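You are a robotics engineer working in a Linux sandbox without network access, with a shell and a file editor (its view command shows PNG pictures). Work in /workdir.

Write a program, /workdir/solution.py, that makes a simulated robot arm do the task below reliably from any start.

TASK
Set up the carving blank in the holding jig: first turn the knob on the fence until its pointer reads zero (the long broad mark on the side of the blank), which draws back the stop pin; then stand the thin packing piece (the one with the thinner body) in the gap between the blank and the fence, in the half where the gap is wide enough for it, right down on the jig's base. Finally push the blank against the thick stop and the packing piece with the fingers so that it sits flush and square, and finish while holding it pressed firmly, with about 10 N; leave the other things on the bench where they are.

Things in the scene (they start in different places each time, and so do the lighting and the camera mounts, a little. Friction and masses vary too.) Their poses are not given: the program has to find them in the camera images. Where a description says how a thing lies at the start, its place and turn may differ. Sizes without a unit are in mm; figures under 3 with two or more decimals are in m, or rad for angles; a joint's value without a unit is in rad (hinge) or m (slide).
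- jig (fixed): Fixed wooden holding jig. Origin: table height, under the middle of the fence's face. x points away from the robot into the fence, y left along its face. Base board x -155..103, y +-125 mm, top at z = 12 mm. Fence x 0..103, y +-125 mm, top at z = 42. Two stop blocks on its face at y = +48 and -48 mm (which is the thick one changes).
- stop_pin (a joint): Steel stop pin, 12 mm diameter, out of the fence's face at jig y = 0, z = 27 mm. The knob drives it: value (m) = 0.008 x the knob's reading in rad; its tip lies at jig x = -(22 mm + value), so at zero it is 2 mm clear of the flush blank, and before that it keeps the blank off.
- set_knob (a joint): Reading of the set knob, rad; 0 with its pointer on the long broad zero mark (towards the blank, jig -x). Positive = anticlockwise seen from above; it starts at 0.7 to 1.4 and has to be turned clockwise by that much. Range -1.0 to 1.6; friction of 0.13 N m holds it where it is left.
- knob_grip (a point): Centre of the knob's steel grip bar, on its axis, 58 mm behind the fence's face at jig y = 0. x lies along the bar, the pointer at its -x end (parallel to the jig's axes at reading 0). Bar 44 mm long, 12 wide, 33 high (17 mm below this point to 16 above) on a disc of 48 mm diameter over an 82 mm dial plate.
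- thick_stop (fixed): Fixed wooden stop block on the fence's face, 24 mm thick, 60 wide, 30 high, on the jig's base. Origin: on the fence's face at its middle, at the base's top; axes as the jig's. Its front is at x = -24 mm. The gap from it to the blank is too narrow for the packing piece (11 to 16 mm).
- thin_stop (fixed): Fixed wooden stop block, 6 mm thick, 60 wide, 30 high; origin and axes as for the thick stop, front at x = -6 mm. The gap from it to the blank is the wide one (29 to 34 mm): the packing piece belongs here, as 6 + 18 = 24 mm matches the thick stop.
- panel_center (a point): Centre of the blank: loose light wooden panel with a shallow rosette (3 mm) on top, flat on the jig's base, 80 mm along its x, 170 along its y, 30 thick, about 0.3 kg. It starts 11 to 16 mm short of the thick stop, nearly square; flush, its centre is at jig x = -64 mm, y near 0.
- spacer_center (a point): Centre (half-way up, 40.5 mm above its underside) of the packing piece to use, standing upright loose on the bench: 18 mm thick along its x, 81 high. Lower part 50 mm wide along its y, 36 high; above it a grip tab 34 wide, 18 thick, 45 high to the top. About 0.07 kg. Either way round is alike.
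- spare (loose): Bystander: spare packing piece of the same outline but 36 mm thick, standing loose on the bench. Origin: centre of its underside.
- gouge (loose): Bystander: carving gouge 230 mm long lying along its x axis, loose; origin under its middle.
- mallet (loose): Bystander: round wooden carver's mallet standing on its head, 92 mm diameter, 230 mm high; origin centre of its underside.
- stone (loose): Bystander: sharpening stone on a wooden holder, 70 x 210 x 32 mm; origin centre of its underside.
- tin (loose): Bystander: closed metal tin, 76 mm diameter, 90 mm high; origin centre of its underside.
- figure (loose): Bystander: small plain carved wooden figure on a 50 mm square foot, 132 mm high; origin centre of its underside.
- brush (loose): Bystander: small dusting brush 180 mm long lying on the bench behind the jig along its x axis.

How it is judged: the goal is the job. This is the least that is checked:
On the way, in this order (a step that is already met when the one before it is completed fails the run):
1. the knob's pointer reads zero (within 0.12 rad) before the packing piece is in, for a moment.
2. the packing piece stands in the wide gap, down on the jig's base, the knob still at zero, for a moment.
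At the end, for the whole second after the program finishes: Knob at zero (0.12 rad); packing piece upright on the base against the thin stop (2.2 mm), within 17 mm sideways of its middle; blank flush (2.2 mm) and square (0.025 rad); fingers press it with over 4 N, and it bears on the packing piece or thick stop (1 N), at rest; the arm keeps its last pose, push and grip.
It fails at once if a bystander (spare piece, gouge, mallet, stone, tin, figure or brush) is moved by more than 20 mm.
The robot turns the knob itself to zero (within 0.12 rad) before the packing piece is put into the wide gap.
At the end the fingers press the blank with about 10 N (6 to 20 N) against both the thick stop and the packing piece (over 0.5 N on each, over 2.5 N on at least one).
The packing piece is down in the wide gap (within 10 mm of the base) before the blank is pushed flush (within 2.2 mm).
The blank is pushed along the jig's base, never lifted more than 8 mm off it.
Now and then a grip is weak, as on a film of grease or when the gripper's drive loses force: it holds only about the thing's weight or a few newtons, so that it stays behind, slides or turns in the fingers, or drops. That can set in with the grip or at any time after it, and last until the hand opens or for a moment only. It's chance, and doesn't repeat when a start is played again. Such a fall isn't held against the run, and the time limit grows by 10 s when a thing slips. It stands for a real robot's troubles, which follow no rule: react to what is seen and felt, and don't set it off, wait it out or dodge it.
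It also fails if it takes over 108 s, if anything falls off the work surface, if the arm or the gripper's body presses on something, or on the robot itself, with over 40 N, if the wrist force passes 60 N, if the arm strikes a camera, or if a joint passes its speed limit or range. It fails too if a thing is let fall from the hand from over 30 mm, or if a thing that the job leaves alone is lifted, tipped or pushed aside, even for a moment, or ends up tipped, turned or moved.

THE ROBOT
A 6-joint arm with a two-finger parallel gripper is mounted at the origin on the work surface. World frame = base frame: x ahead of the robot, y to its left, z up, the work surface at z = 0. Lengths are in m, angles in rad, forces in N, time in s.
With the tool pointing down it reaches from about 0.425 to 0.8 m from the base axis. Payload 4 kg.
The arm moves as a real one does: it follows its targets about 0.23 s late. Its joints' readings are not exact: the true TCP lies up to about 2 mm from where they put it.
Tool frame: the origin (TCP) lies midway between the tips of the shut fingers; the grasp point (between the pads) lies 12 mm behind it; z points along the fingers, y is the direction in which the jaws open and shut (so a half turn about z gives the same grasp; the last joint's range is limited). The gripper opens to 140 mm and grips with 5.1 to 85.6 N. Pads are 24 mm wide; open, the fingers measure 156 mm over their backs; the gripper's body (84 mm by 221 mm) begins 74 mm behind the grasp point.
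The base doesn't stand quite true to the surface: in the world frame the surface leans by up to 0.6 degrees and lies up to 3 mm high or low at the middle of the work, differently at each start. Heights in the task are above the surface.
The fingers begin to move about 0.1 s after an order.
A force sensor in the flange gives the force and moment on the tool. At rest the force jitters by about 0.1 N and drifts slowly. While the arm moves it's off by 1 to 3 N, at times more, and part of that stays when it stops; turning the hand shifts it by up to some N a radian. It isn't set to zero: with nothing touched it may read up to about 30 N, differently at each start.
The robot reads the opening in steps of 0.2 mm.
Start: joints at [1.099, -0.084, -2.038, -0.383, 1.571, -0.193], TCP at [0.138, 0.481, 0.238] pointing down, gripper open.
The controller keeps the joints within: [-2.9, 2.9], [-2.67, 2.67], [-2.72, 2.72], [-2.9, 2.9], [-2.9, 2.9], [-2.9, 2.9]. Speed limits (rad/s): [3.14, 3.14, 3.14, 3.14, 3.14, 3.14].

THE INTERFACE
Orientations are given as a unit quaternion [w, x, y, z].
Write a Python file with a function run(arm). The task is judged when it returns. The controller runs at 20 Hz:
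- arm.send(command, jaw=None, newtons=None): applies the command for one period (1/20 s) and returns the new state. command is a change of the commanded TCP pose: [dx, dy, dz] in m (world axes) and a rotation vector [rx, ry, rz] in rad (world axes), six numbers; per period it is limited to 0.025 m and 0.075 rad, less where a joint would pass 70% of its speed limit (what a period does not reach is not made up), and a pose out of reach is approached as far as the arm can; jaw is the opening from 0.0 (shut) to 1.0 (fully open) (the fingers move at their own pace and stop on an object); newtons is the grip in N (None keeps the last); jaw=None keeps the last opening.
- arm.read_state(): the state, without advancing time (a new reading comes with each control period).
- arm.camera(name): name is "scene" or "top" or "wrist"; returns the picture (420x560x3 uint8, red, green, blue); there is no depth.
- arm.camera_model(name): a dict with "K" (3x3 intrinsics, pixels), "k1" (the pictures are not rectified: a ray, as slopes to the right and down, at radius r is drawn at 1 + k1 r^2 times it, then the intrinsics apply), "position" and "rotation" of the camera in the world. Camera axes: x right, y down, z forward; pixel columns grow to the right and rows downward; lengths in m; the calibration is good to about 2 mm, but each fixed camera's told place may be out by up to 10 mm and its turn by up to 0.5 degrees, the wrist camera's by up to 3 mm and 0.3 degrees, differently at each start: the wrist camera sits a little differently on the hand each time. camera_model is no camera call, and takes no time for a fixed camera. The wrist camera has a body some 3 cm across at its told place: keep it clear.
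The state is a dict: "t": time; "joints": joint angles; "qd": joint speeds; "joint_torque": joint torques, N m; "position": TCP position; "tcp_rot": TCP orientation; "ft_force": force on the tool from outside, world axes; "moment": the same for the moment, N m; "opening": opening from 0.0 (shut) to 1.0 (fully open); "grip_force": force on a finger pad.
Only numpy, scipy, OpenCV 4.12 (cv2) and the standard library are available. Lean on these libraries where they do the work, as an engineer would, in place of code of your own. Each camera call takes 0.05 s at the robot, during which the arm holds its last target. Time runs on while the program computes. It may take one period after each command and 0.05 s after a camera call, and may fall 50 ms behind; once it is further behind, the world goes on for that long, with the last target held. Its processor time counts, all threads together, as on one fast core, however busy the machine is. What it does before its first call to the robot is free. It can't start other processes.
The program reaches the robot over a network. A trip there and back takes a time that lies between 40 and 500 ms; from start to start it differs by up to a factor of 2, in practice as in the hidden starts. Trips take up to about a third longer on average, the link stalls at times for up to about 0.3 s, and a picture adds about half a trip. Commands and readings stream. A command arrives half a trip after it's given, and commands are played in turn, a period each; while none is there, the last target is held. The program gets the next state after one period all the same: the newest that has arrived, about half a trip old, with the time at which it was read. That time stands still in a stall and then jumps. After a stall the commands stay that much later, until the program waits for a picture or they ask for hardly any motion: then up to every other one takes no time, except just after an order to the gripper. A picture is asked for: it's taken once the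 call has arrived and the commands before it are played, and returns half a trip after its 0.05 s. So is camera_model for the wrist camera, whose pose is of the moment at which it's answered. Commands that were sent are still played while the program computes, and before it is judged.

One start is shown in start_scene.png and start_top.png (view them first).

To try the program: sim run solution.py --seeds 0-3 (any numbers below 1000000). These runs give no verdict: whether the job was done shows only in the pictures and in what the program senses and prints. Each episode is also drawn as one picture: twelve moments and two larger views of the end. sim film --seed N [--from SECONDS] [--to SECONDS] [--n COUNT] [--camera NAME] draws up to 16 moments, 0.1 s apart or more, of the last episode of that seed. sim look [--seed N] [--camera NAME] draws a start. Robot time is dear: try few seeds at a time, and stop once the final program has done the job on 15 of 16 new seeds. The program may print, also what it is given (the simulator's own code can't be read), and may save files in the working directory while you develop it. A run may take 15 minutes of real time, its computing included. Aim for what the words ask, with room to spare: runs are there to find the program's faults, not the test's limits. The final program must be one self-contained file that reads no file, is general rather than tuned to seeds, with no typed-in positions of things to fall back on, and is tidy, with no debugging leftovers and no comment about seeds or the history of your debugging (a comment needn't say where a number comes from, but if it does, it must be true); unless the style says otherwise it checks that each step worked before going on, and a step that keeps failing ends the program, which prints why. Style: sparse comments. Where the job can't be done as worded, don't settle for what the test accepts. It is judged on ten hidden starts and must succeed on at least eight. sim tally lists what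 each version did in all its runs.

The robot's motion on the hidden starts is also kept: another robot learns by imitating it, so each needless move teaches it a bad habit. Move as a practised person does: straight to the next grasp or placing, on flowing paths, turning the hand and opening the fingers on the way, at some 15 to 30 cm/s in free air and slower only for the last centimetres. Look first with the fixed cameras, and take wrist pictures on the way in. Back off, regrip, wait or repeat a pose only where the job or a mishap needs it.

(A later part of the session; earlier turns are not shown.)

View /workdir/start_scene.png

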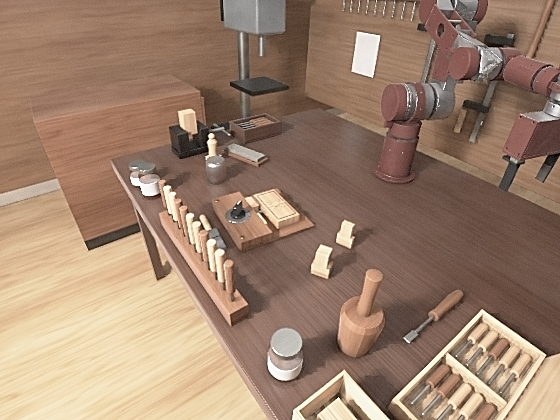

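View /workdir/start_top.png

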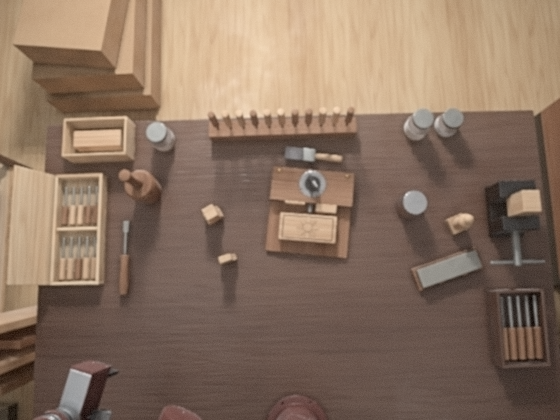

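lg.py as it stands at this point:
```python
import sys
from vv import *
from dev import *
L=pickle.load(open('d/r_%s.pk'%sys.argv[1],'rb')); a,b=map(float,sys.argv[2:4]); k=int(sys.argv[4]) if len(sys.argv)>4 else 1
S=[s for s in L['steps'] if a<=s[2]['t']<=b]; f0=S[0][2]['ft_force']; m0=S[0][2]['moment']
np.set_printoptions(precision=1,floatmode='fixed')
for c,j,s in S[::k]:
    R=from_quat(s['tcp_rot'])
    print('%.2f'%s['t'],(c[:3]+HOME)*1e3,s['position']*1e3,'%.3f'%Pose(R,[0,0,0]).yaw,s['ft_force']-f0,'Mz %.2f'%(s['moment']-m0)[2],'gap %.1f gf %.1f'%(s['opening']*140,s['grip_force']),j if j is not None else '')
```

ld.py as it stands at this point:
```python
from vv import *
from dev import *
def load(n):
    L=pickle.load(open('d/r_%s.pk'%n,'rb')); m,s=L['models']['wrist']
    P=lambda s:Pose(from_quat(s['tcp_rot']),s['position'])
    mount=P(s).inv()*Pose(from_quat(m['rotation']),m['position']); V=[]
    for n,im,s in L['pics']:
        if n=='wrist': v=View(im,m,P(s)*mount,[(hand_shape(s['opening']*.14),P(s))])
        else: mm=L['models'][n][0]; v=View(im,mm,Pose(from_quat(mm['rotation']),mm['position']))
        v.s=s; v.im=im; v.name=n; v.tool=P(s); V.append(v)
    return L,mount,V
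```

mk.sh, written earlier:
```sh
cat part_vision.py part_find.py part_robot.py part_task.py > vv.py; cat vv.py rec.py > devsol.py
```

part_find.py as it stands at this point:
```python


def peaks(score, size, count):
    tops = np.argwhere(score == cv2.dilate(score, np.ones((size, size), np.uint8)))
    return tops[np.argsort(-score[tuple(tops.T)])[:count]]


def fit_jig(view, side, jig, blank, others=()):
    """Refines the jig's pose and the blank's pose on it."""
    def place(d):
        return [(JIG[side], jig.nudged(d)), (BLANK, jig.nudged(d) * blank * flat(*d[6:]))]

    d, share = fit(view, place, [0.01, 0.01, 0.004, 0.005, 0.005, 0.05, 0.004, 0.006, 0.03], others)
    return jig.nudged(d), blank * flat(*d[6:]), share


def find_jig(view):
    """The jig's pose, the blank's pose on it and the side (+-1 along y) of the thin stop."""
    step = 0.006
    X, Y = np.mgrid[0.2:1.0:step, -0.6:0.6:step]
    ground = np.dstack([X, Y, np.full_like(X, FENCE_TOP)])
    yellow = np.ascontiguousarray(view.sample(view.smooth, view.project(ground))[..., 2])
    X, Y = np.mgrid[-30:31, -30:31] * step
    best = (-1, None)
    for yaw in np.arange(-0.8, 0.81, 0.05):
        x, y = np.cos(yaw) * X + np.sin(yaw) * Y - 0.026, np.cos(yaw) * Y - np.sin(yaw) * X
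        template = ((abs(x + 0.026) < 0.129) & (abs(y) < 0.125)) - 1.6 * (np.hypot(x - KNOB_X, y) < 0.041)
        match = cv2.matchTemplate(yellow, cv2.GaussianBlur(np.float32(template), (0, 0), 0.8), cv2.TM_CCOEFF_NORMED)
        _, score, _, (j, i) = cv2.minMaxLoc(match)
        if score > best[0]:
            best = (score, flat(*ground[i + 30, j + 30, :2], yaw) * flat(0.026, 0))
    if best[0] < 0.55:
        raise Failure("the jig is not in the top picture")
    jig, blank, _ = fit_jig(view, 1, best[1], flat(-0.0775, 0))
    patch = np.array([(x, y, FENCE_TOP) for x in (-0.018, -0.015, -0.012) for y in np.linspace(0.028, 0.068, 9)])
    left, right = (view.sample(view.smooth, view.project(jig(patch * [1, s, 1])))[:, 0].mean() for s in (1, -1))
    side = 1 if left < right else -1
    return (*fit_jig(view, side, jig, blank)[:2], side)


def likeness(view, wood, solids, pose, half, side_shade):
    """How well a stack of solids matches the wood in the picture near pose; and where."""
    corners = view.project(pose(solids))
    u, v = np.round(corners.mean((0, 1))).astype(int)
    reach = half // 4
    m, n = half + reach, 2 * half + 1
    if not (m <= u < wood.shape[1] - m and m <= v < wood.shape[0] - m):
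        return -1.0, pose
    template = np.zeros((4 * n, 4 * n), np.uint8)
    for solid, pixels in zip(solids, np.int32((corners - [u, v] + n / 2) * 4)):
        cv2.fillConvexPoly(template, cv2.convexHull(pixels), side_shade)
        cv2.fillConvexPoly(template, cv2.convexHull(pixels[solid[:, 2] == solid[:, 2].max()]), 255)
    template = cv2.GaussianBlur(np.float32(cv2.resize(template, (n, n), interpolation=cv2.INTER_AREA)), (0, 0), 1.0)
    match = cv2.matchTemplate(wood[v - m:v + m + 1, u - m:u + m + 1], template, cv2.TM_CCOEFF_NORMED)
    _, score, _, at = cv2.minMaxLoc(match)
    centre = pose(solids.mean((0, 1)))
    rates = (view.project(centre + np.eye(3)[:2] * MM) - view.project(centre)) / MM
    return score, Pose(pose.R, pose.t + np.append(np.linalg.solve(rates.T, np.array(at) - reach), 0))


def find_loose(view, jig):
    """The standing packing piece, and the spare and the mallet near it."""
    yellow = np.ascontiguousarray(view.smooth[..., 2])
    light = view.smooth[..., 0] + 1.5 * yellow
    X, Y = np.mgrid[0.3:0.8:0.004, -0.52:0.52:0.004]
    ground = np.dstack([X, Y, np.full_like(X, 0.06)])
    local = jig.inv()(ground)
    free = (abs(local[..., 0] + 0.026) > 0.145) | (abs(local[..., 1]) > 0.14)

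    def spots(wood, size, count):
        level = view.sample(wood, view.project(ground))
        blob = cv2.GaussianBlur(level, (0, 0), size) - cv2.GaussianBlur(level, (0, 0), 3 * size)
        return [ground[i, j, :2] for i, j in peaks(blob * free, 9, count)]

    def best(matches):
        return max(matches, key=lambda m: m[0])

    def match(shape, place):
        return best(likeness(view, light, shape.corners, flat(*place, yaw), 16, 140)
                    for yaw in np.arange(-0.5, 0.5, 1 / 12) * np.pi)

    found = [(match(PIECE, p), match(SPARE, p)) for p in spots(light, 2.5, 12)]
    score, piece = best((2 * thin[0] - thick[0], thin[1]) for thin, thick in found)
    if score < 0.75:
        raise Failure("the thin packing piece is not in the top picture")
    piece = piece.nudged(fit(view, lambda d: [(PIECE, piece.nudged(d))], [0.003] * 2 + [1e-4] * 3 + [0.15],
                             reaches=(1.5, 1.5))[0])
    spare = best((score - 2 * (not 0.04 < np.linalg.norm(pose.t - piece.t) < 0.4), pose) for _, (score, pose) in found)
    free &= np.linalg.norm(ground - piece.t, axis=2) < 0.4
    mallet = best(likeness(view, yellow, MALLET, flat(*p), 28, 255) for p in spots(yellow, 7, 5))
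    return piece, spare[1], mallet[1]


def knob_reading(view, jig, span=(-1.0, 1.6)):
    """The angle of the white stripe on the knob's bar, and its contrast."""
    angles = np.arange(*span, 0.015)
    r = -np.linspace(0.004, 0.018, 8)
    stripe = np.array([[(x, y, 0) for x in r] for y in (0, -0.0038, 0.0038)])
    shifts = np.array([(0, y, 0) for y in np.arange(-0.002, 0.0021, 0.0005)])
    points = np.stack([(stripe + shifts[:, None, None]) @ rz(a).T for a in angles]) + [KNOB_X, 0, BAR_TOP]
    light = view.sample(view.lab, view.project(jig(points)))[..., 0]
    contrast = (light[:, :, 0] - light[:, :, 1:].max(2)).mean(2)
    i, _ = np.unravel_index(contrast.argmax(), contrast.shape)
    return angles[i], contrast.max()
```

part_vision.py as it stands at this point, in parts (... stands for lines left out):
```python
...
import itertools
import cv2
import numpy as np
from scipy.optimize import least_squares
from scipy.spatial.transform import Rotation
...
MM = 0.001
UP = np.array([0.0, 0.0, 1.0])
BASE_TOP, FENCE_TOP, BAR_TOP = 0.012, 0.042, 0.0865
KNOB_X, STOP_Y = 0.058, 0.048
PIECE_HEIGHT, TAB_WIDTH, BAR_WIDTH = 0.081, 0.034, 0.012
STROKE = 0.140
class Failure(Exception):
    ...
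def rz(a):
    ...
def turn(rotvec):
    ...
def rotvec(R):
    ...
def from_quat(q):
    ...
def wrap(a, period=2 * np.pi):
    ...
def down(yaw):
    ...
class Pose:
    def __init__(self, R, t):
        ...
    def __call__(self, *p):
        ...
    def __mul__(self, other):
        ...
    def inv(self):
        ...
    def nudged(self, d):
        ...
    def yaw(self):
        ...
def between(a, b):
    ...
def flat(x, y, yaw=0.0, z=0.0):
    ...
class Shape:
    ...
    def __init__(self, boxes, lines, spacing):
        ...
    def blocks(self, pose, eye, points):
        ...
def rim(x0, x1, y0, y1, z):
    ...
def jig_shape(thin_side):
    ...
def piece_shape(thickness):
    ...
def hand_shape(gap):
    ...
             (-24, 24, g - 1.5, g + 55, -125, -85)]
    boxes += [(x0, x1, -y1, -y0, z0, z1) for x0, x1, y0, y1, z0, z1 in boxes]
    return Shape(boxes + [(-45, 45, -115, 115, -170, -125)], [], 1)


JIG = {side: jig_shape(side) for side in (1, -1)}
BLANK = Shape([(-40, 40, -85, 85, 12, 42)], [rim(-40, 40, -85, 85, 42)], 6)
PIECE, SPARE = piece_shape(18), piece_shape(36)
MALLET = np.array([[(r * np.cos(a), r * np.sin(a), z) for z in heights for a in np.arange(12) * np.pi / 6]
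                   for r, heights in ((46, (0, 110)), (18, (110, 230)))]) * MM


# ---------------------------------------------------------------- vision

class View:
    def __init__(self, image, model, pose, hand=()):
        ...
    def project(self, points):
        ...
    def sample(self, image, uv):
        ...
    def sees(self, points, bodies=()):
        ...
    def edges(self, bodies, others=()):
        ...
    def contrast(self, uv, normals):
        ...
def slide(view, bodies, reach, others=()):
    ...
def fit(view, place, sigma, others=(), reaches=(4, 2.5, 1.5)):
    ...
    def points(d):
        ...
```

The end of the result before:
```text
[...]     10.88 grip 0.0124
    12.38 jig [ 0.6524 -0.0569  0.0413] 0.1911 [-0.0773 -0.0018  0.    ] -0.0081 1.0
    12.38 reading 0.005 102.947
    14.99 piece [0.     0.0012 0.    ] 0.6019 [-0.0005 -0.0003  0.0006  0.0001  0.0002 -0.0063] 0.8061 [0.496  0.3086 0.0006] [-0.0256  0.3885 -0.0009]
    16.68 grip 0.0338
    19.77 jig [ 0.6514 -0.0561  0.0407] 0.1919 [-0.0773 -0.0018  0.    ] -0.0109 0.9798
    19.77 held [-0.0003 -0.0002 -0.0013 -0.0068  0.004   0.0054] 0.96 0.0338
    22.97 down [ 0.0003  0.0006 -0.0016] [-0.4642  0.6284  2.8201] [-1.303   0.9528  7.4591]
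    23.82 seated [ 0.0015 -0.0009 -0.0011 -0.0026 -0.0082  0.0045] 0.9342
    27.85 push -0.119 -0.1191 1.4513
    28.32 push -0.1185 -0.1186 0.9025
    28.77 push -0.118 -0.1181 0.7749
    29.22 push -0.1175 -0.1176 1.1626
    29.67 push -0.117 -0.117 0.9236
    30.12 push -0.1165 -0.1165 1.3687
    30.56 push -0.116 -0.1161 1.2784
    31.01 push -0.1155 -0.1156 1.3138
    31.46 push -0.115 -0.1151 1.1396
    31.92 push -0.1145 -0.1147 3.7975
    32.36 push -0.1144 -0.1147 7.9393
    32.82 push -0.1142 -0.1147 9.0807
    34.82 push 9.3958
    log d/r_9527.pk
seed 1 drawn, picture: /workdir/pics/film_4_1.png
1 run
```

```bash
cd /workdir; python3 lg.py 9527 5.6 12.4 2; python3 lg.py 9527 21 23.9 2; python3 lg.py 9527 25.8 33.5 3; python3 -c "
from ld import *
L,m,V=load('9527'); sheet([v.im[...,::-1] for v in V[2:]],3,'m2.png')"
```

View /workdir/pics/film_4_1.png

View /workdir/m2.png

```text
5.62 [652.7 -57.1  61.8] [653.0 -57.7  84.3] 1.229 [0.0 0.0 0.0] Mz 0.00 gap 36.0 gf 0.0 
5.72 [652.7 -57.1  62.3] [653.5 -57.8  74.4] 1.230 [ 0.4 -0.1  0.2] Mz 0.00 gap 36.0 gf 0.0 
5.83 [652.7 -57.1  62.3] [652.4 -57.6  65.8] 1.230 [ 0.3 -0.5 -0.7] Mz -0.00 gap 36.0 gf 0.0 
5.92 [652.7 -57.1  62.3] [652.3 -57.5  62.9] 1.230 [-0.1 -0.3 -0.6] Mz 0.01 gap 36.0 gf 0.0 0.0
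6.02 [652.7 -57.1  62.3] [653.3 -57.8  63.7] 1.230 [0.2 0.0 0.2] Mz 0.01 gap 36.0 gf 0.0 
6.12 [652.7 -57.1  62.3] [653.2 -57.8  63.5] 1.230 [ 0.3 -0.2 -0.3] Mz -0.00 gap 36.0 gf 0.0 
6.22 [652.7 -57.1  62.3] [653.2 -57.7  63.5] 1.230 [0.3 0.0 0.1] Mz 0.00 gap 32.4 gf 0.0 
6.32 [652.7 -57.1  62.3] [653.0 -57.8  63.2] 1.230 [-0.2 -0.3 -0.4] Mz 0.00 gap 15.5 gf 0.0 
6.42 [652.7 -57.1  62.3] [652.7 -57.7  63.1] 1.230 [-7.1  1.4  7.4] Mz -0.12 gap 12.0 gf 13.0 
6.53 [652.7 -57.4  62.6] [652.7 -57.7  63.1] 1.230 [-6.6  0.6  6.1] Mz -0.11 gap 12.0 gf 13.0 
6.62 [652.7 -57.5  62.8] [652.7 -57.7  63.1] 1.230 [-6.8  1.5  6.5] Mz -0.14 gap 12.0 gf 13.0 
6.71 [652.7 -57.6  62.9] [652.7 -57.7  63.1] 1.230 [-7.2  1.5  6.7] Mz -0.11 gap 12.0 gf 13.0 
6.83 [652.7 -57.6  62.9] [652.7 -57.7  63.1] 1.230 [-7.2  1.4  6.9] Mz -0.10 gap 12.0 gf 13.0 
6.92 [652.7 -57.6  63.0] [652.7 -57.7  63.1] 1.221 [-7.8  1.2  6.6] Mz 0.13 gap 12.0 gf 13.0 
7.03 [652.7 -57.7  63.0] [652.6 -57.7  63.1] 1.179 [-8.8  1.0  8.0] Mz 0.14 gap 12.0 gf 13.0 
7.12 [652.6 -57.7  63.1] [652.6 -57.7  63.1] 1.118 [-10.8   1.9   9.5] Mz 0.14 gap 12.0 gf 13.0 
7.22 [652.6 -57.7  63.1] [652.5 -57.6  63.1] 1.031 [-11.7   0.8   9.5] Mz 0.12 gap 12.0 gf 13.0 
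7.32 [652.5 -57.6  63.1] [652.4 -57.6  63.1] 0.953 [-12.9   0.8  10.7] Mz 0.11 gap 12.0 gf 13.0 
7.42 [652.5 -57.6  63.1] [652.3 -57.5  63.1] 0.860 [-14.2   1.3  10.8] Mz 0.11 gap 12.0 gf 13.0 
7.53 [652.4 -57.6  63.1] [652.2 -57.4  63.1] 0.774 [-15.2   1.5  11.0] Mz 0.09 gap 12.0 gf 13.0 
7.62 [652.3 -57.5  63.1] [652.2 -57.4  63.1] 0.687 [-15.6   1.9  11.1] Mz 0.09 gap 12.0 gf 13.0 
7.72 [652.3 -57.4  63.1] [652.1 -57.3  63.1] 0.600 [-15.6   1.8  11.8] Mz 0.08 gap 12.0 gf 13.0 
7.82 [652.2 -57.4  63.1] [652.0 -57.2  63.1] 0.521 [-16.8   2.3  12.6] Mz 0.08 gap 12.0 gf 13.0 
7.92 [652.1 -57.3  63.1] [652.0 -57.1  63.1] 0.427 [-16.5   2.1  11.7] Mz 0.08 gap 12.0 gf 13.0 
8.03 [652.1 -57.2  63.1] [651.9 -57.0  63.1] 0.341 [-16.4   3.6  11.1] Mz 0.07 gap 12.0 gf 13.0 
8.12 [652.1 -57.3  63.1] [651.9 -56.9  63.1] 0.273 [-15.9   3.1  11.0] Mz 0.06 gap 12.0 gf 13.0 
8.22 [652.1 -57.3  63.1] [651.9 -56.8  63.1] 0.220 [-15.3   3.1  10.0] Mz 0.05 gap 12.0 gf 13.0 
8.32 [652.1 -57.3  63.1] [651.9 -56.8  63.1] 0.201 [-14.1   2.8   9.3] Mz 0.04 gap 12.0 gf 13.0 0.2857142857142857
8.42 [652.1 -57.3  63.1] [651.9 -56.8  63.1] 0.196 [-13.9   2.6   9.3] Mz 0.06 gap 12.0 gf 13.0 
8.53 [652.1 -57.3  63.1] [651.9 -56.8  63.1] 0.194 [-13.9   2.8   8.9] Mz 0.06 gap 12.0 gf 13.0 
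8.62 [652.1 -57.3  63.1] [652.1 -57.3  63.0] 0.192 [-3.0 -0.1  0.0] Mz -0.08 gap 15.5 gf 0.0 
8.72 [652.1 -57.3  63.1] [652.0 -57.7  63.0] 0.191 [-4.5 -0.5 -0.1] Mz -0.08 gap 33.5 gf 0.0 
9.18 [652.2 -57.3  64.1] [652.1 -57.5  63.4] 0.191 [-4.3 -0.6  0.0] Mz -0.08 gap 40.0 gf 0.0 0.2571428571428571
9.28 [652.4 -57.2  74.6] [652.1 -57.8  63.5] 0.191 [-4.6 -0.7 -0.1] Mz -0.09 gap 40.0 gf 0.0 
9.38 [652.8 -57.0  91.9] [652.1 -57.5  63.5] 0.191 [-4.9 -0.5 -0.0] Mz -0.08 gap 40.0 gf 0.0 
9.48 [653.0 -56.9 101.6] [652.1 -57.7  63.7] 0.191 [-4.4 -0.4 -0.2] Mz -0.07 gap 37.6 gf 0.0 
9.58 [652.9 -56.9  93.0] [651.2 -57.3  66.1] 0.199 [-4.9 -0.0 -1.1] Mz -0.07 gap 36.2 gf 0.0 
9.68 [652.7 -56.9  77.1] [651.7 -57.3  76.0] 0.218 [-4.2 -0.9 -1.2] Mz -0.08 gap 36.0 gf 0.0 
9.77 [652.6 -56.9  65.9] [653.8 -57.5  88.3] 0.238 [-4.3 -0.7  1.1] Mz -0.08 gap 36.0 gf 0.0 
9.88 [652.5 -56.9  59.1] [655.6 -57.8  97.3] 0.260 [-4.0 -0.8  1.9] Mz -0.08 gap 36.0 gf 0.0 
9.97 [652.5 -56.9  60.4] [654.6 -57.5  91.8] 0.268 [-4.2 -0.6  0.8] Mz -0.07 gap 36.0 gf 0.0 
10.07 [652.6 -56.9  62.3] [653.0 -57.3  80.0] 0.270 [-3.5 -0.9  0.3] Mz -0.09 gap 36.0 gf 0.0 
10.18 [652.6 -56.9  62.3] [651.8 -57.2  68.9] 0.271 [-3.8 -0.4 -0.0] Mz -0.08 gap 36.0 gf 0.0 
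10.27 [652.6 -56.9  62.3] [651.5 -57.2  63.2] 0.271 [-3.8 -1.0 -0.6] Mz -0.08 gap 36.0 gf 0.0 
10.38 [652.6 -56.9  62.3] [652.4 -57.3  62.7] 0.271 [-4.0 -0.6  0.2] Mz -0.10 gap 36.0 gf 0.0 
10.47 [652.6 -56.9  62.3] [652.9 -57.5  63.2] 0.271 [-4.1 -0.7  0.2] Mz -0.08 gap 36.0 gf 0.0 
10.58 [652.6 -56.9  62.3] [652.8 -57.4  63.1] 0.271 [-4.0 -0.6  0.2] Mz -0.08 gap 36.0 gf 0.0 
10.68 [652.6 -56.9  62.3] [652.9 -57.5  63.2] 0.271 [-4.2 -0.7  0.1] Mz -0.07 gap 23.9 gf 0.0 
10.78 [652.6 -56.9  62.3] [652.8 -56.6  63.0] 0.272 [-7.8  0.2  3.0] Mz -0.21 gap 12.6 gf 12.6 
10.88 [652.6 -56.9  62.3] [652.7 -56.6  63.0] 0.271 [-8.0  1.8  3.3] Mz -0.21 gap 12.4 gf 12.6 
10.98 [652.6 -56.8  62.6] [652.7 -56.6  63.0] 0.271 [-8.3  2.3  3.8] Mz -0.21 gap 12.4 gf 12.6 
11.08 [652.7 -56.7  62.7] [652.7 -56.6  63.0] 0.271 [-8.5  2.6  4.3] Mz -0.21 gap 12.4 gf 12.6 
11.17 [652.7 -56.7  62.8] [652.7 -56.6  63.0] 0.271 [-7.8  1.7  4.0] Mz -0.20 gap 12.4 gf 12.6 
11.28 [652.7 -56.7  62.9] [652.7 -56.6  63.0] 0.268 [-8.8  2.2  4.2] Mz -0.19 gap 12.4 gf 12.6 
11.38 [652.7 -56.7  62.8] [652.7 -56.6  63.0] 0.251 [-8.2  2.4  4.7] Mz -0.18 gap 12.1 gf 12.8 
11.47 [652.7 -56.7  62.8] [652.7 -56.6  63.0] 0.224 [-8.2  1.8  3.8] Mz 0.05 gap 12.0 gf 13.0 
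11.58 [652.7 -56.7  62.8] [652.7 -56.6  63.0] 0.202 [-6.7  2.4  3.2] Mz 0.06 gap 12.0 gf 13.0 0.2857142857142857
11.68 [652.7 -56.7  62.8] [652.7 -56.6  63.0] 0.195 [-6.2  2.0  2.5] Mz 0.04 gap 12.0 gf 13.0 
11.78 [652.7 -56.7  62.8] [652.7 -56.6  63.0] 0.193 [-6.1  2.3  2.2] Mz 0.05 gap 12.0 gf 13.0 
11.88 [652.7 -56.7  62.8] [652.5 -57.5  62.9] 0.191 [-4.6 -1.1  0.3] Mz -0.08 gap 14.5 gf 0.0 
11.97 [652.7 -56.7  62.8] [652.2 -58.5  62.7] 0.190 [-4.5 -1.2 -0.2] Mz -0.08 gap 32.2 gf 0.0 
21.02 [ 585.1 -117.9   61.5] [ 585.5 -118.6   62.5] 0.192 [0.0 0.0 0.0] Mz 0.00 gap 33.8 gf 15.0 
21.11 [ 585.1 -117.9   60.8] [ 585.5 -118.5   62.5] 0.192 [-0.1 -0.0 -0.2] Mz 0.00 gap 33.8 gf 15.0 
21.22 [ 585.1 -117.9   60.4] [ 585.5 -118.5   62.4] 0.192 [0.2 0.1 0.1] Mz -0.00 gap 33.8 gf 15.0 
21.31 [ 585.1 -117.9   60.0] [ 585.3 -118.4   62.2] 0.192 [ 0.0  0.0 -0.0] Mz -0.00 gap 33.8 gf 15.0 
21.42 [ 585.1 -117.9   59.6] [ 585.4 -118.4   61.9] 0.192 [0.2 0.3 0.2] Mz 0.00 gap 33.8 gf 15.0 
21.51 [ 585.1 -117.9   59.2] [ 585.3 -118.4   61.5] 0.192 [-0.1  0.1 -0.3] Mz -0.00 gap 33.8 gf 15.0 
21.61 [ 585.1 -117.9   58.8] [ 585.2 -118.3   61.0] 0.192 [-0.2  0.1  0.4] Mz 0.01 gap 33.8 gf 15.0 
21.71 [ 585.1 -117.9   58.4] [ 585.2 -118.3   60.6] 0.192 [-0.1  0.3  0.2] Mz -0.00 gap 33.8 gf 15.0 
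21.82 [ 585.1 -117.9   58.0] [ 585.2 -118.4   60.2] 0.192 [0.5 0.4 0.3] Mz 0.01 gap 33.8 gf 15.0 
21.91 [ 585.1 -117.9   57.6] [ 585.2 -118.3   59.8] 0.192 [-0.1  0.1 -0.1] Mz -0.00 gap 33.8 gf 15.0 
22.01 [ 585.1 -117.9   57.2] [ 585.2 -118.3   59.4] 0.192 [ 0.2  0.3 -0.2] Mz -0.01 gap 33.8 gf 15.0 
22.10 [ 585.1 -117.9   56.8] [ 585.2 -118.3   59.1] 0.192 [0.1 0.4 0.1] Mz 0.00 gap 33.8 gf 15.0 
22.21 [ 585.1 -117.9   56.4] [ 585.2 -118.3   58.6] 0.192 [ 0.2  0.3 -0.1] Mz -0.00 gap 33.8 gf 15.0 
22.32 [ 585.1 -117.9   56.0] [ 585.2 -118.3   58.2] 0.192 [ 0.2 -0.1  0.1] Mz 0.01 gap 33.8 gf 15.0 
22.42 [ 585.1 -117.9   55.6] [ 585.4 -118.4   58.1] 0.192 [-0.4  0.7  1.9] Mz 0.00 gap 33.8 gf 15.0 
22.52 [ 585.1 -117.9   55.8] [ 585.7 -118.5   58.0] 0.192 [-0.6  0.3  3.2] Mz -0.00 gap 33.8 gf 15.0 
22.62 [ 585.1 -117.9   55.8] [ 586.0 -118.6   58.0] 0.192 [-1.0  0.9  5.5] Mz 0.00 gap 33.8 gf 15.0 
22.72 [ 585.1 -117.9   55.8] [ 586.3 -118.7   58.0] 0.192 [-1.9  1.0  7.8] Mz 0.00 gap 33.8 gf 15.0 
22.79 [ 585.1 -117.9   55.8] [ 586.5 -118.8   58.0] 0.192 [-1.6  1.1  8.9] Mz 0.00 gap 33.8 gf 15.0 
22.91 [ 585.1 -117.9   55.8] [ 586.6 -118.8   58.0] 0.192 [-1.8  1.2  9.0] Mz 0.01 gap 33.8 gf 15.0 
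23.01 [ 585.1 -117.9   55.8] [ 586.6 -118.8   58.0] 0.192 [-1.7  1.1  9.1] Mz -0.01 gap 33.8 gf 15.0 0.35714285714285715
23.12 [ 585.1 -117.9   55.8] [ 586.6 -118.8   58.0] 0.192 [-1.6  1.1  9.2] Mz 0.01 gap 33.8 gf 15.0 
23.22 [ 585.1 -117.9   55.8] [ 586.6 -118.8   58.0] 0.192 [-1.7  0.9  8.9] Mz 0.00 gap 33.8 gf 15.0 
23.31 [ 585.1 -117.9   55.8] [ 586.1 -118.7   57.4] 0.192 [ 0.7 -0.1  1.7] Mz -0.00 gap 36.4 gf 0.0 
23.41 [ 585.1 -117.9   55.8] [ 584.8 -118.2   55.6] 0.192 [-0.1  0.2  0.5] Mz -0.00 gap 47.8 gf 0.0 
23.84 [ 584.2 -118.1   56.0] [ 584.8 -118.2   55.7] 0.192 [0.3 0.0 0.5] Mz 0.01 gap 50.1 gf 0.0 
25.82 [459.4 -93.3  23.1] [460.0 -94.1  24.5] 0.192 [0.0 0.0 0.0] Mz 0.00 gap 0.5 gf 0.0 
25.97 [459.4 -93.3  23.1] [459.8 -94.0  24.1] 0.192 [0.2 0.2 0.1] Mz 0.01 gap 0.5 gf 0.0 
26.12 [459.4 -93.3  23.1] [459.8 -93.9  23.9] 0.192 [ 0.3 -0.2 -0.0] Mz -0.01 gap 0.5 gf 0.0 
26.25 [459.4 -93.3  23.1] [459.7 -93.9  23.8] 0.192 [ 0.3 -0.1 -0.3] Mz 0.01 gap 0.5 gf 0.0 
26.41 [459.9 -93.2  23.1] [459.7 -93.9  23.7] 0.192 [ 0.2 -0.2 -0.1] Mz -0.01 gap 0.5 gf 0.0 
26.57 [465.3 -92.2  23.0] [459.7 -93.9  23.7] 0.192 [ 0.3  0.0 -0.1] Mz -0.01 gap 0.5 gf 0.0 
26.71 [469.5 -91.4  23.0] [459.6 -93.8  23.6] 0.192 [-0.2 -0.4  0.1] Mz -0.00 gap 0.5 gf 0.0 
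26.87 [473.7 -90.6  22.9] [461.7 -93.2  23.4] 0.192 [-0.2 -0.5  0.0] Mz -0.01 gap 0.5 gf 0.0 
27.02 [477.8 -89.7  22.9] [465.9 -92.5  23.5] 0.192 [-0.3  0.1 -0.1] Mz -0.01 gap 0.5 gf 0.0 
27.17 [477.7 -89.8  22.9] [469.9 -91.8  23.3] 0.192 [-1.2 -0.6  0.6] Mz -0.01 gap 0.5 gf 0.4 
27.32 [477.4 -89.8  22.9] [474.1 -91.0  23.3] 0.192 [-1.0 -0.5  0.5] Mz -0.00 gap 0.5 gf 0.4 
27.47 [477.4 -89.8  22.9] [476.9 -90.4  23.3] 0.192 [-1.2 -0.4 -0.1] Mz -0.02 gap 0.5 gf 0.4 
27.60 [477.4 -89.8  22.9] [477.3 -90.3  23.3] 0.192 [-1.1 -0.6  0.1] Mz -0.01 gap 0.5 gf 0.4 
27.75 [477.4 -89.8  22.9] [477.3 -90.3  23.3] 0.192 [-1.1 -0.4 -0.1] Mz -0.00 gap 0.5 gf 0.4 
27.91 [478.8 -89.6  22.8] [477.4 -90.3  23.3] 0.192 [-1.1 -0.4 -0.4] Mz -0.02 gap 0.5 gf 0.3 
28.07 [477.9 -89.7  22.9] [477.4 -90.3  23.3] 0.192 [-1.0 -0.6 -0.4] Mz -0.01 gap 0.5 gf 0.3 
28.21 [477.9 -89.7  22.9] [477.6 -90.2  23.3] 0.192 [-0.8 -0.2 -0.2] Mz -0.00 gap 0.5 gf 0.3 
28.35 [479.3 -89.5  22.8] [477.9 -90.1  23.3] 0.192 [-0.8 -0.4 -0.4] Mz -0.01 gap 0.5 gf 0.3 
28.52 [478.4 -89.6  22.9] [477.9 -90.1  23.3] 0.192 [-0.9 -0.8 -0.3] Mz -0.00 gap 0.5 gf 0.3 
28.67 [478.4 -89.6  22.9] [478.0 -90.1  23.3] 0.192 [-1.3 -0.6 -0.6] Mz 0.01 gap 0.5 gf 0.4 
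28.80 [479.7 -89.4  22.8] [478.4 -90.0  23.3] 0.192 [-1.0 -0.4 -0.7] Mz -0.02 gap 0.5 gf 0.3 
28.97 [478.9 -89.5  22.8] [478.4 -90.0  23.3] 0.192 [-0.8 -0.6 -0.9] Mz -0.02 gap 0.5 gf 0.3 
29.12 [478.9 -89.5  22.8] [478.6 -90.0  23.3] 0.192 [-0.8 -0.2 -0.9] Mz -0.01 gap 0.5 gf 0.4 
29.26 [480.2 -89.3  22.8] [478.9 -89.9  23.3] 0.192 [-1.0 -0.5 -0.9] Mz -0.01 gap 0.5 gf 0.4 
29.40 [479.4 -89.4  22.8] [478.9 -89.9  23.3] 0.192 [-1.0 -0.2 -1.0] Mz -0.01 gap 0.5 gf 0.4 
29.57 [479.4 -89.4  22.8] [479.1 -89.9  23.3] 0.192 [-0.7 -0.4 -1.0] Mz -0.00 gap 0.5 gf 0.4 
29.72 [480.7 -89.2  22.8] [479.4 -89.8  23.3] 0.192 [-0.8 -0.2 -0.8] Mz 0.00 gap 0.5 gf 0.4 
29.87 [479.8 -89.3  22.8] [479.4 -89.8  23.3] 0.192 [-1.1 -0.3 -0.8] Mz -0.01 gap 0.5 gf 0.4 
30.01 [479.8 -89.3  22.8] [479.6 -89.8  23.3] 0.192 [-0.9 -0.1 -0.6] Mz -0.00 gap 0.5 gf 0.4 
30.17 [481.2 -89.1  22.8] [479.9 -89.8  23.3] 0.192 [-1.0 -0.4 -0.8] Mz 0.01 gap 0.5 gf 0.4 
30.32 [480.3 -89.3  22.8] [479.9 -89.8  23.3] 0.192 [-1.4 -0.3 -0.5] Mz -0.01 gap 0.5 gf 0.4 
30.46 [480.3 -89.3  22.8] [480.1 -89.8  23.3] 0.192 [-1.2 -0.3 -0.8] Mz -0.02 gap 0.5 gf 0.4 
30.62 [481.7 -89.0  22.8] [480.4 -89.7  23.3] 0.192 [-1.1 -0.3 -0.5] Mz -0.01 gap 0.5 gf 0.4 
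30.75 [480.8 -89.2  22.8] [480.4 -89.7  23.3] 0.192 [-1.3 -0.1 -0.6] Mz -0.01 gap 0.5 gf 0.4 
30.92 [480.8 -89.2  22.8] [480.6 -89.7  23.3] 0.192 [-0.8 -0.5 -0.8] Mz -0.00 gap 0.5 gf 0.4 
31.07 [482.2 -88.9  22.8] [480.9 -89.6  23.3] 0.192 [-1.0 -0.1 -0.5] Mz -0.00 gap 0.5 gf 0.4 
31.22 [481.3 -89.1  22.8] [480.9 -89.6  23.3] 0.192 [-1.0 -0.1 -0.4] Mz -0.00 gap 0.5 gf 0.4 
31.37 [481.3 -89.1  22.8] [481.1 -89.6  23.3] 0.192 [-0.9  0.1 -0.5] Mz -0.01 gap 0.5 gf 0.4 
31.51 [482.7 -88.8  22.8] [481.4 -89.5  23.3] 0.192 [-1.2 -0.3 -0.4] Mz -0.02 gap 0.5 gf 0.4 
31.65 [481.8 -89.0  22.8] [481.4 -89.5  23.3] 0.192 [-1.4 -0.1 -0.1] Mz -0.01 gap 0.5 gf 0.4 
31.82 [481.8 -89.0  22.8] [481.6 -89.5  23.3] 0.192 [-1.3 -0.4 -0.1] Mz -0.01 gap 0.5 gf 0.4 
31.96 [482.2 -88.9  22.8] [481.7 -89.5  23.3] 0.192 [-4.0  0.3  2.6] Mz -0.02 gap 0.5 gf 1.8 
32.11 [482.0 -88.9  22.8] [481.7 -89.5  23.3] 0.192 [-5.0  0.4  3.7] Mz -0.00 gap 0.5 gf 2.2 
32.27 [482.0 -88.9  22.8] [481.7 -89.5  23.3] 0.192 [-7.3  0.9  5.7] Mz -0.00 gap 0.5 gf 3.2 
32.42 [482.4 -88.9  22.8] [481.7 -89.5  23.3] 0.192 [-7.9  1.0  6.5] Mz 0.00 gap 0.5 gf 3.6 
32.57 [482.1 -88.9  22.8] [481.7 -89.5  23.3] 0.192 [-7.8  1.0  6.4] Mz 0.00 gap 0.5 gf 3.6 
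32.71 [482.1 -88.9  22.8] [481.7 -89.5  23.3] 0.192 [-9.1  1.3  7.4] Mz 0.01 gap 0.5 gf 4.1 
32.87 [482.1 -88.9  22.8] [481.7 -89.5  23.2] 0.192 [-9.2  1.4  7.7] Mz 0.00 gap 0.5 gf 4.3 
33.02 [482.1 -88.9  22.8] [481.7 -89.5  23.2] 0.192 [-9.5  0.9  8.1] Mz 0.00 gap 0.5 gf 4.4 
33.16 [482.1 -88.9  22.8] [481.7 -89.5  23.2] 0.192 [-9.6  1.2  7.9] Mz 0.00 gap 0.5 gf 4.4 
33.32 [482.1 -88.9  22.8] [481.7 -89.5  23.2] 0.192 [-9.5  1.3  7.6] Mz 0.01 gap 0.5 gf 4.4 
33.46 [482.1 -88.9  22.8] [481.7 -89.5  23.2] 0.192 [-9.7  1.1  7.9] Mz 0.00 gap 0.5 gf 4.4
```

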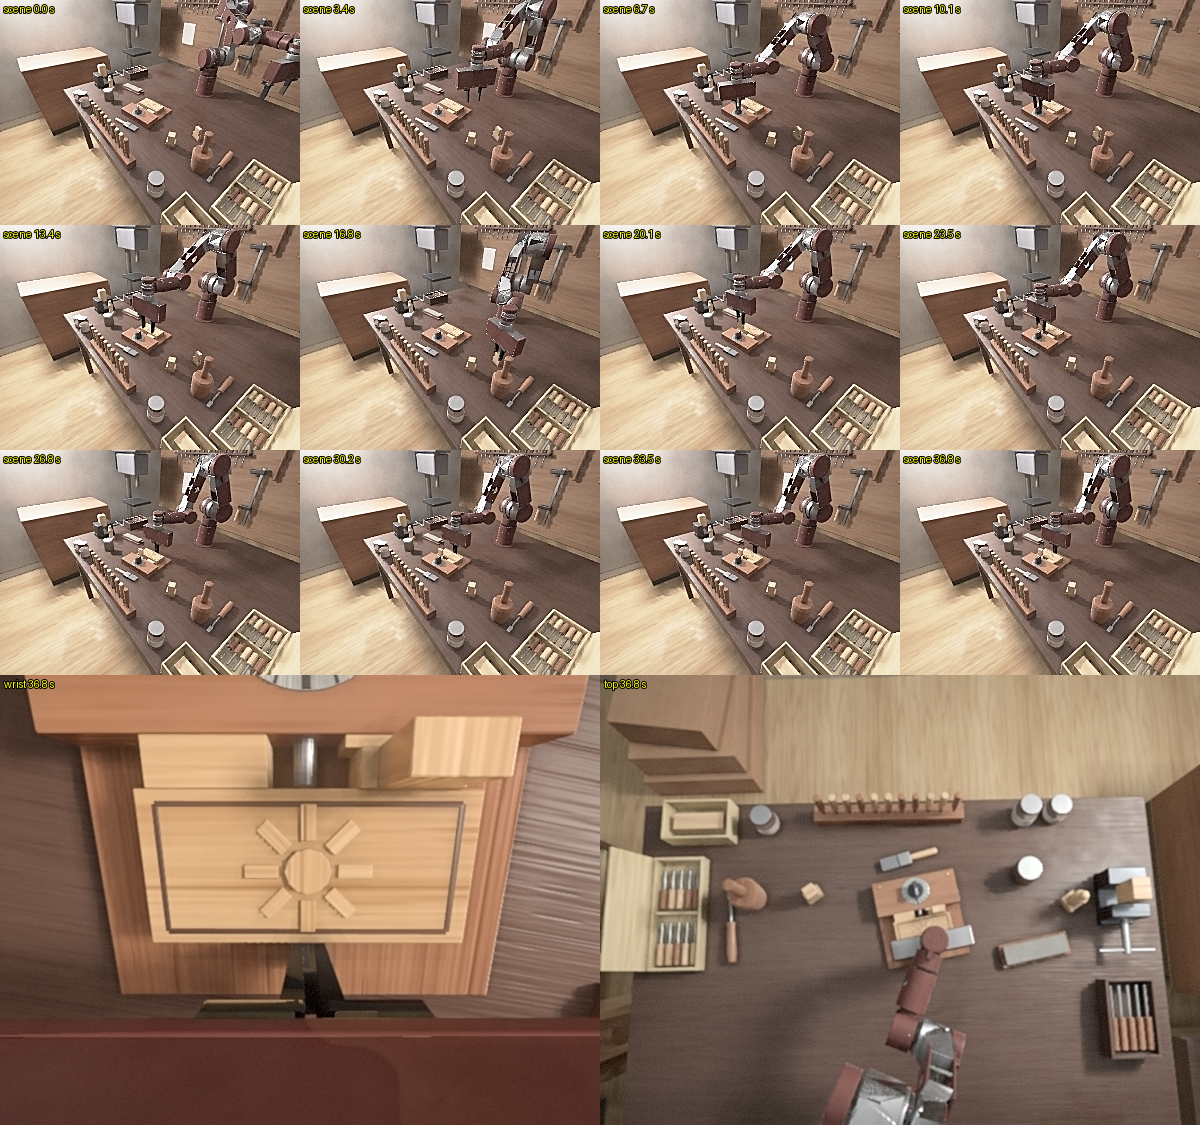

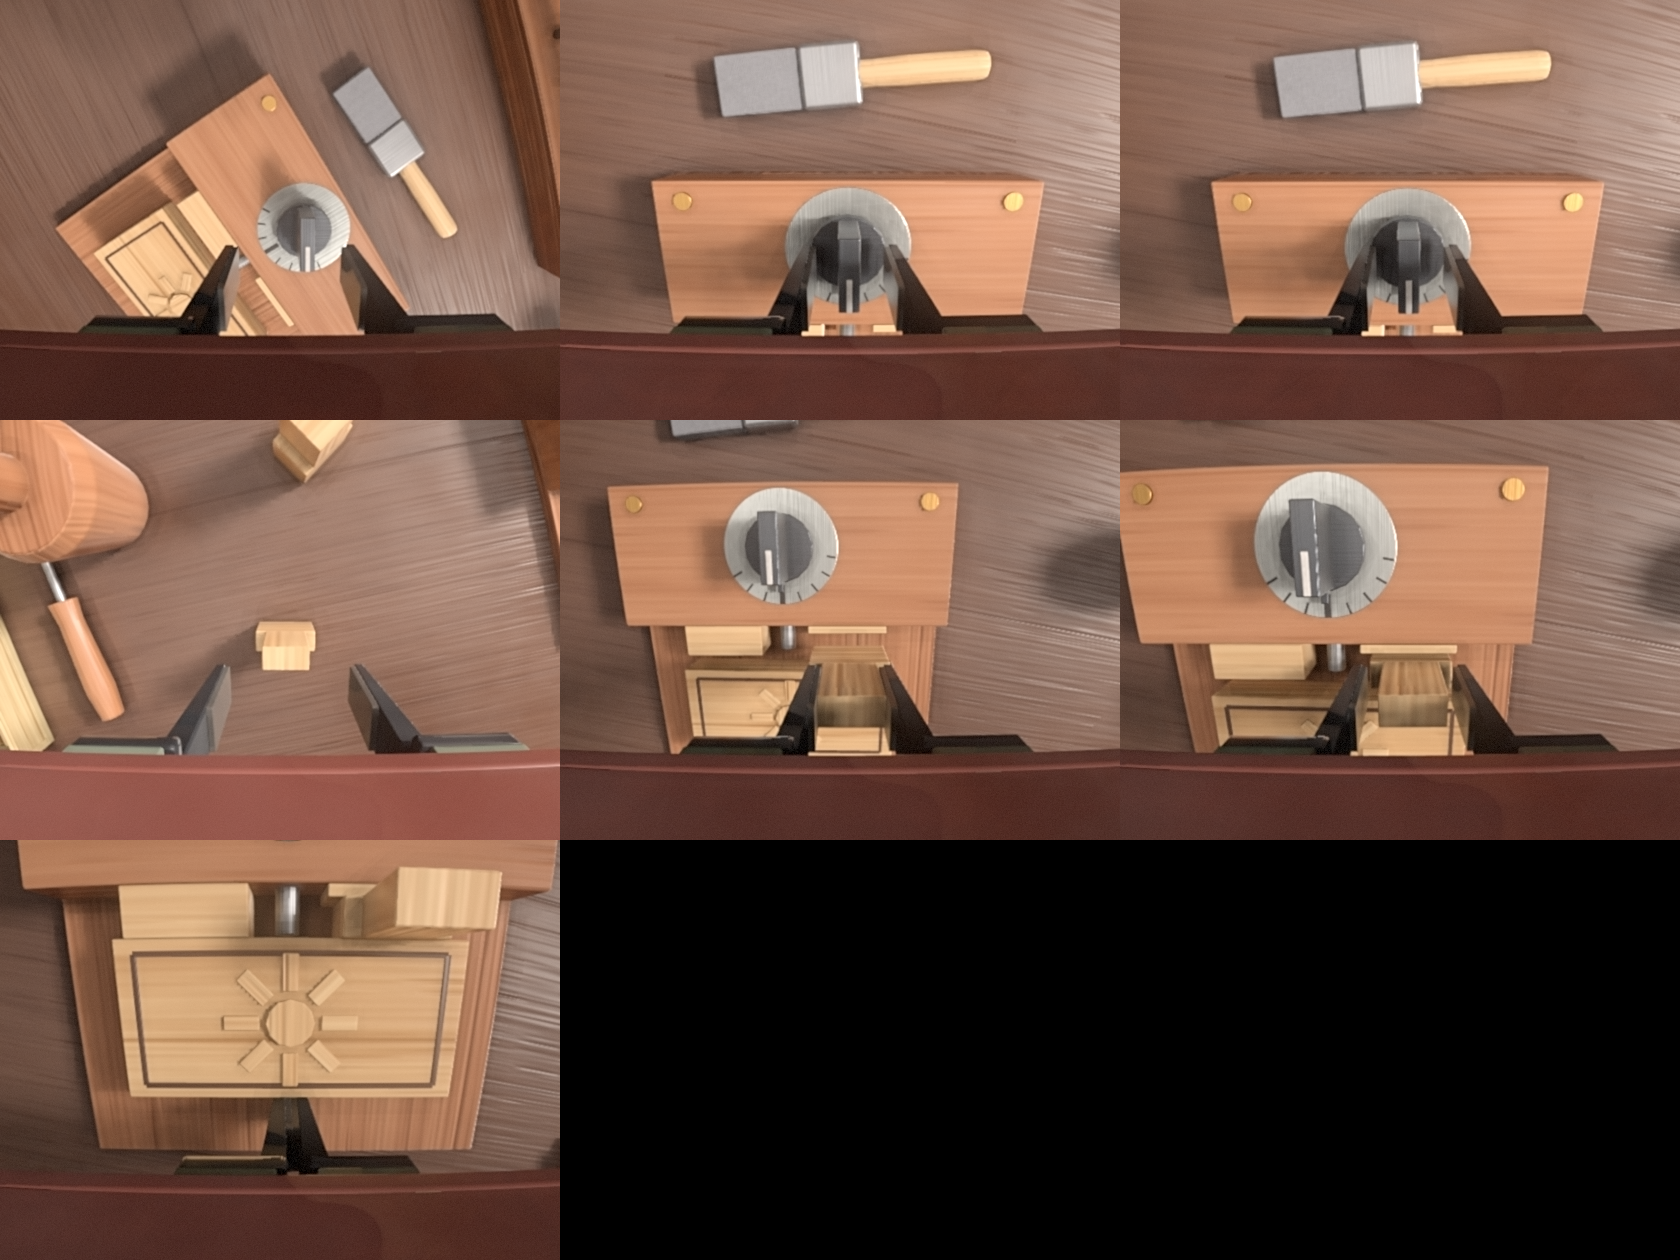

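```bash
cd /workdir; python3 - <<'E'
s=open('part_find.py').read()
s=s.replace('''    return angles[i], contrast.max()
''','''    return angles[i], contrast.max()


def read_knob(view, jig):
    """The knob's reading from close by."""
    rough, contrast = knob_reading(view, jig)
    if contrast < 25:
        raise Failure("the knob's pointer cannot be seen")
    d, share = fit(view, lambda d: [(BAR, jig * flat(KNOB_X + d[0], d[1], rough + d[2], BAR_TOP))],
                   [0.001, 0.001, 0.1], reaches=(2, 1.5, 1))
    return rough + d[2]
''')
open('part_find.py','w').write(s)
s=open('part_vision.py').read()
s=s.replace("PIECE, SPARE =","BAR = Shape([], [rim(-22, 22, -6, 6, 0)] + [[(-20, y, 0), (-3, y, 0)] for y in (-1.5, 1.5)] * 2, 1.5)\nPIECE, SPARE =")
open('part_vision.py','w').write(s)
E
sh mk.sh; cat > a9.py <<'E'
from ld import *
L,m,V=load('9527'); o=[]
jig=flat(.595,-.067,.19); bl=flat(-.0775,0)
for k in (2,3,4,6,7):
    v=V[k]; jig,bl,sh=fit_jig(v,-1,jig,bl); r=read_knob(v,jig); print(knob_reading(v,jig),r)
    o.append(draw(v,[(BAR,jig*flat(KNOB_X,0,r,BAR_TOP))],S=5,crop=200))
sheet(o,3)
log,pics,j,B=pickle.load(open('d/e1.pk','rb'))
S=[l[2] for l in log]+[s[2] for s in L['steps']]
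def fk(q,x,s5):
    Ry=lambda a:turn([0,a,0])
    T=Pose(rz(q[0]),[0,0,x[0]])*Pose(Ry(q[1]),[0,0,0])*Pose(Ry(-q[2]),[0,0,x[1]])*Pose(Ry(q[3]),[0,0,x[2]])*Pose(rz(s5*(q[4]-np.pi/2)),[0,x[3],x[4]])
    return T*Pose(Ry(np.pi/2)@rz(q[5]+x[6]),[x[5],0,0])
for s5 in (1,-1):
    f=lambda x:np.concatenate([between(fk(s['joints'],x,s5),Pose(from_quat(s['tcp_rot']),s['position'])) for s in S[::20]])
    r=least_squares(f,[.3,.315,.313,.096,.227,.26,3.1]); print(s5,r.x,np.abs(r.fun).max())
E
python3 a9.py
```

View /workdir/m.png

```text
(np.float64(1.0400000000000018), np.float32(93.43506)) 0.9965631969297807
(np.float64(0.08000000000000096), np.float32(99.095215)) 0.0035399511729145017
(np.float64(0.005000000000000782), np.float32(102.97009)) -0.0030706715248282786
(np.float64(0.020000000000000906), np.float32(118.6593)) -0.007227632264380005
(np.float64(-0.11499999999999921), np.float32(119.26196)) -0.08794248792639416
1 [0.3015 0.3155 0.3128 0.0957 0.2271 0.2605 3.1416] 1.1512363953580841e-11
-1 [0.1556 0.3146 0.3146 0.0953 0.2255 0.1124 3.1416] 0.026351489925166116
```

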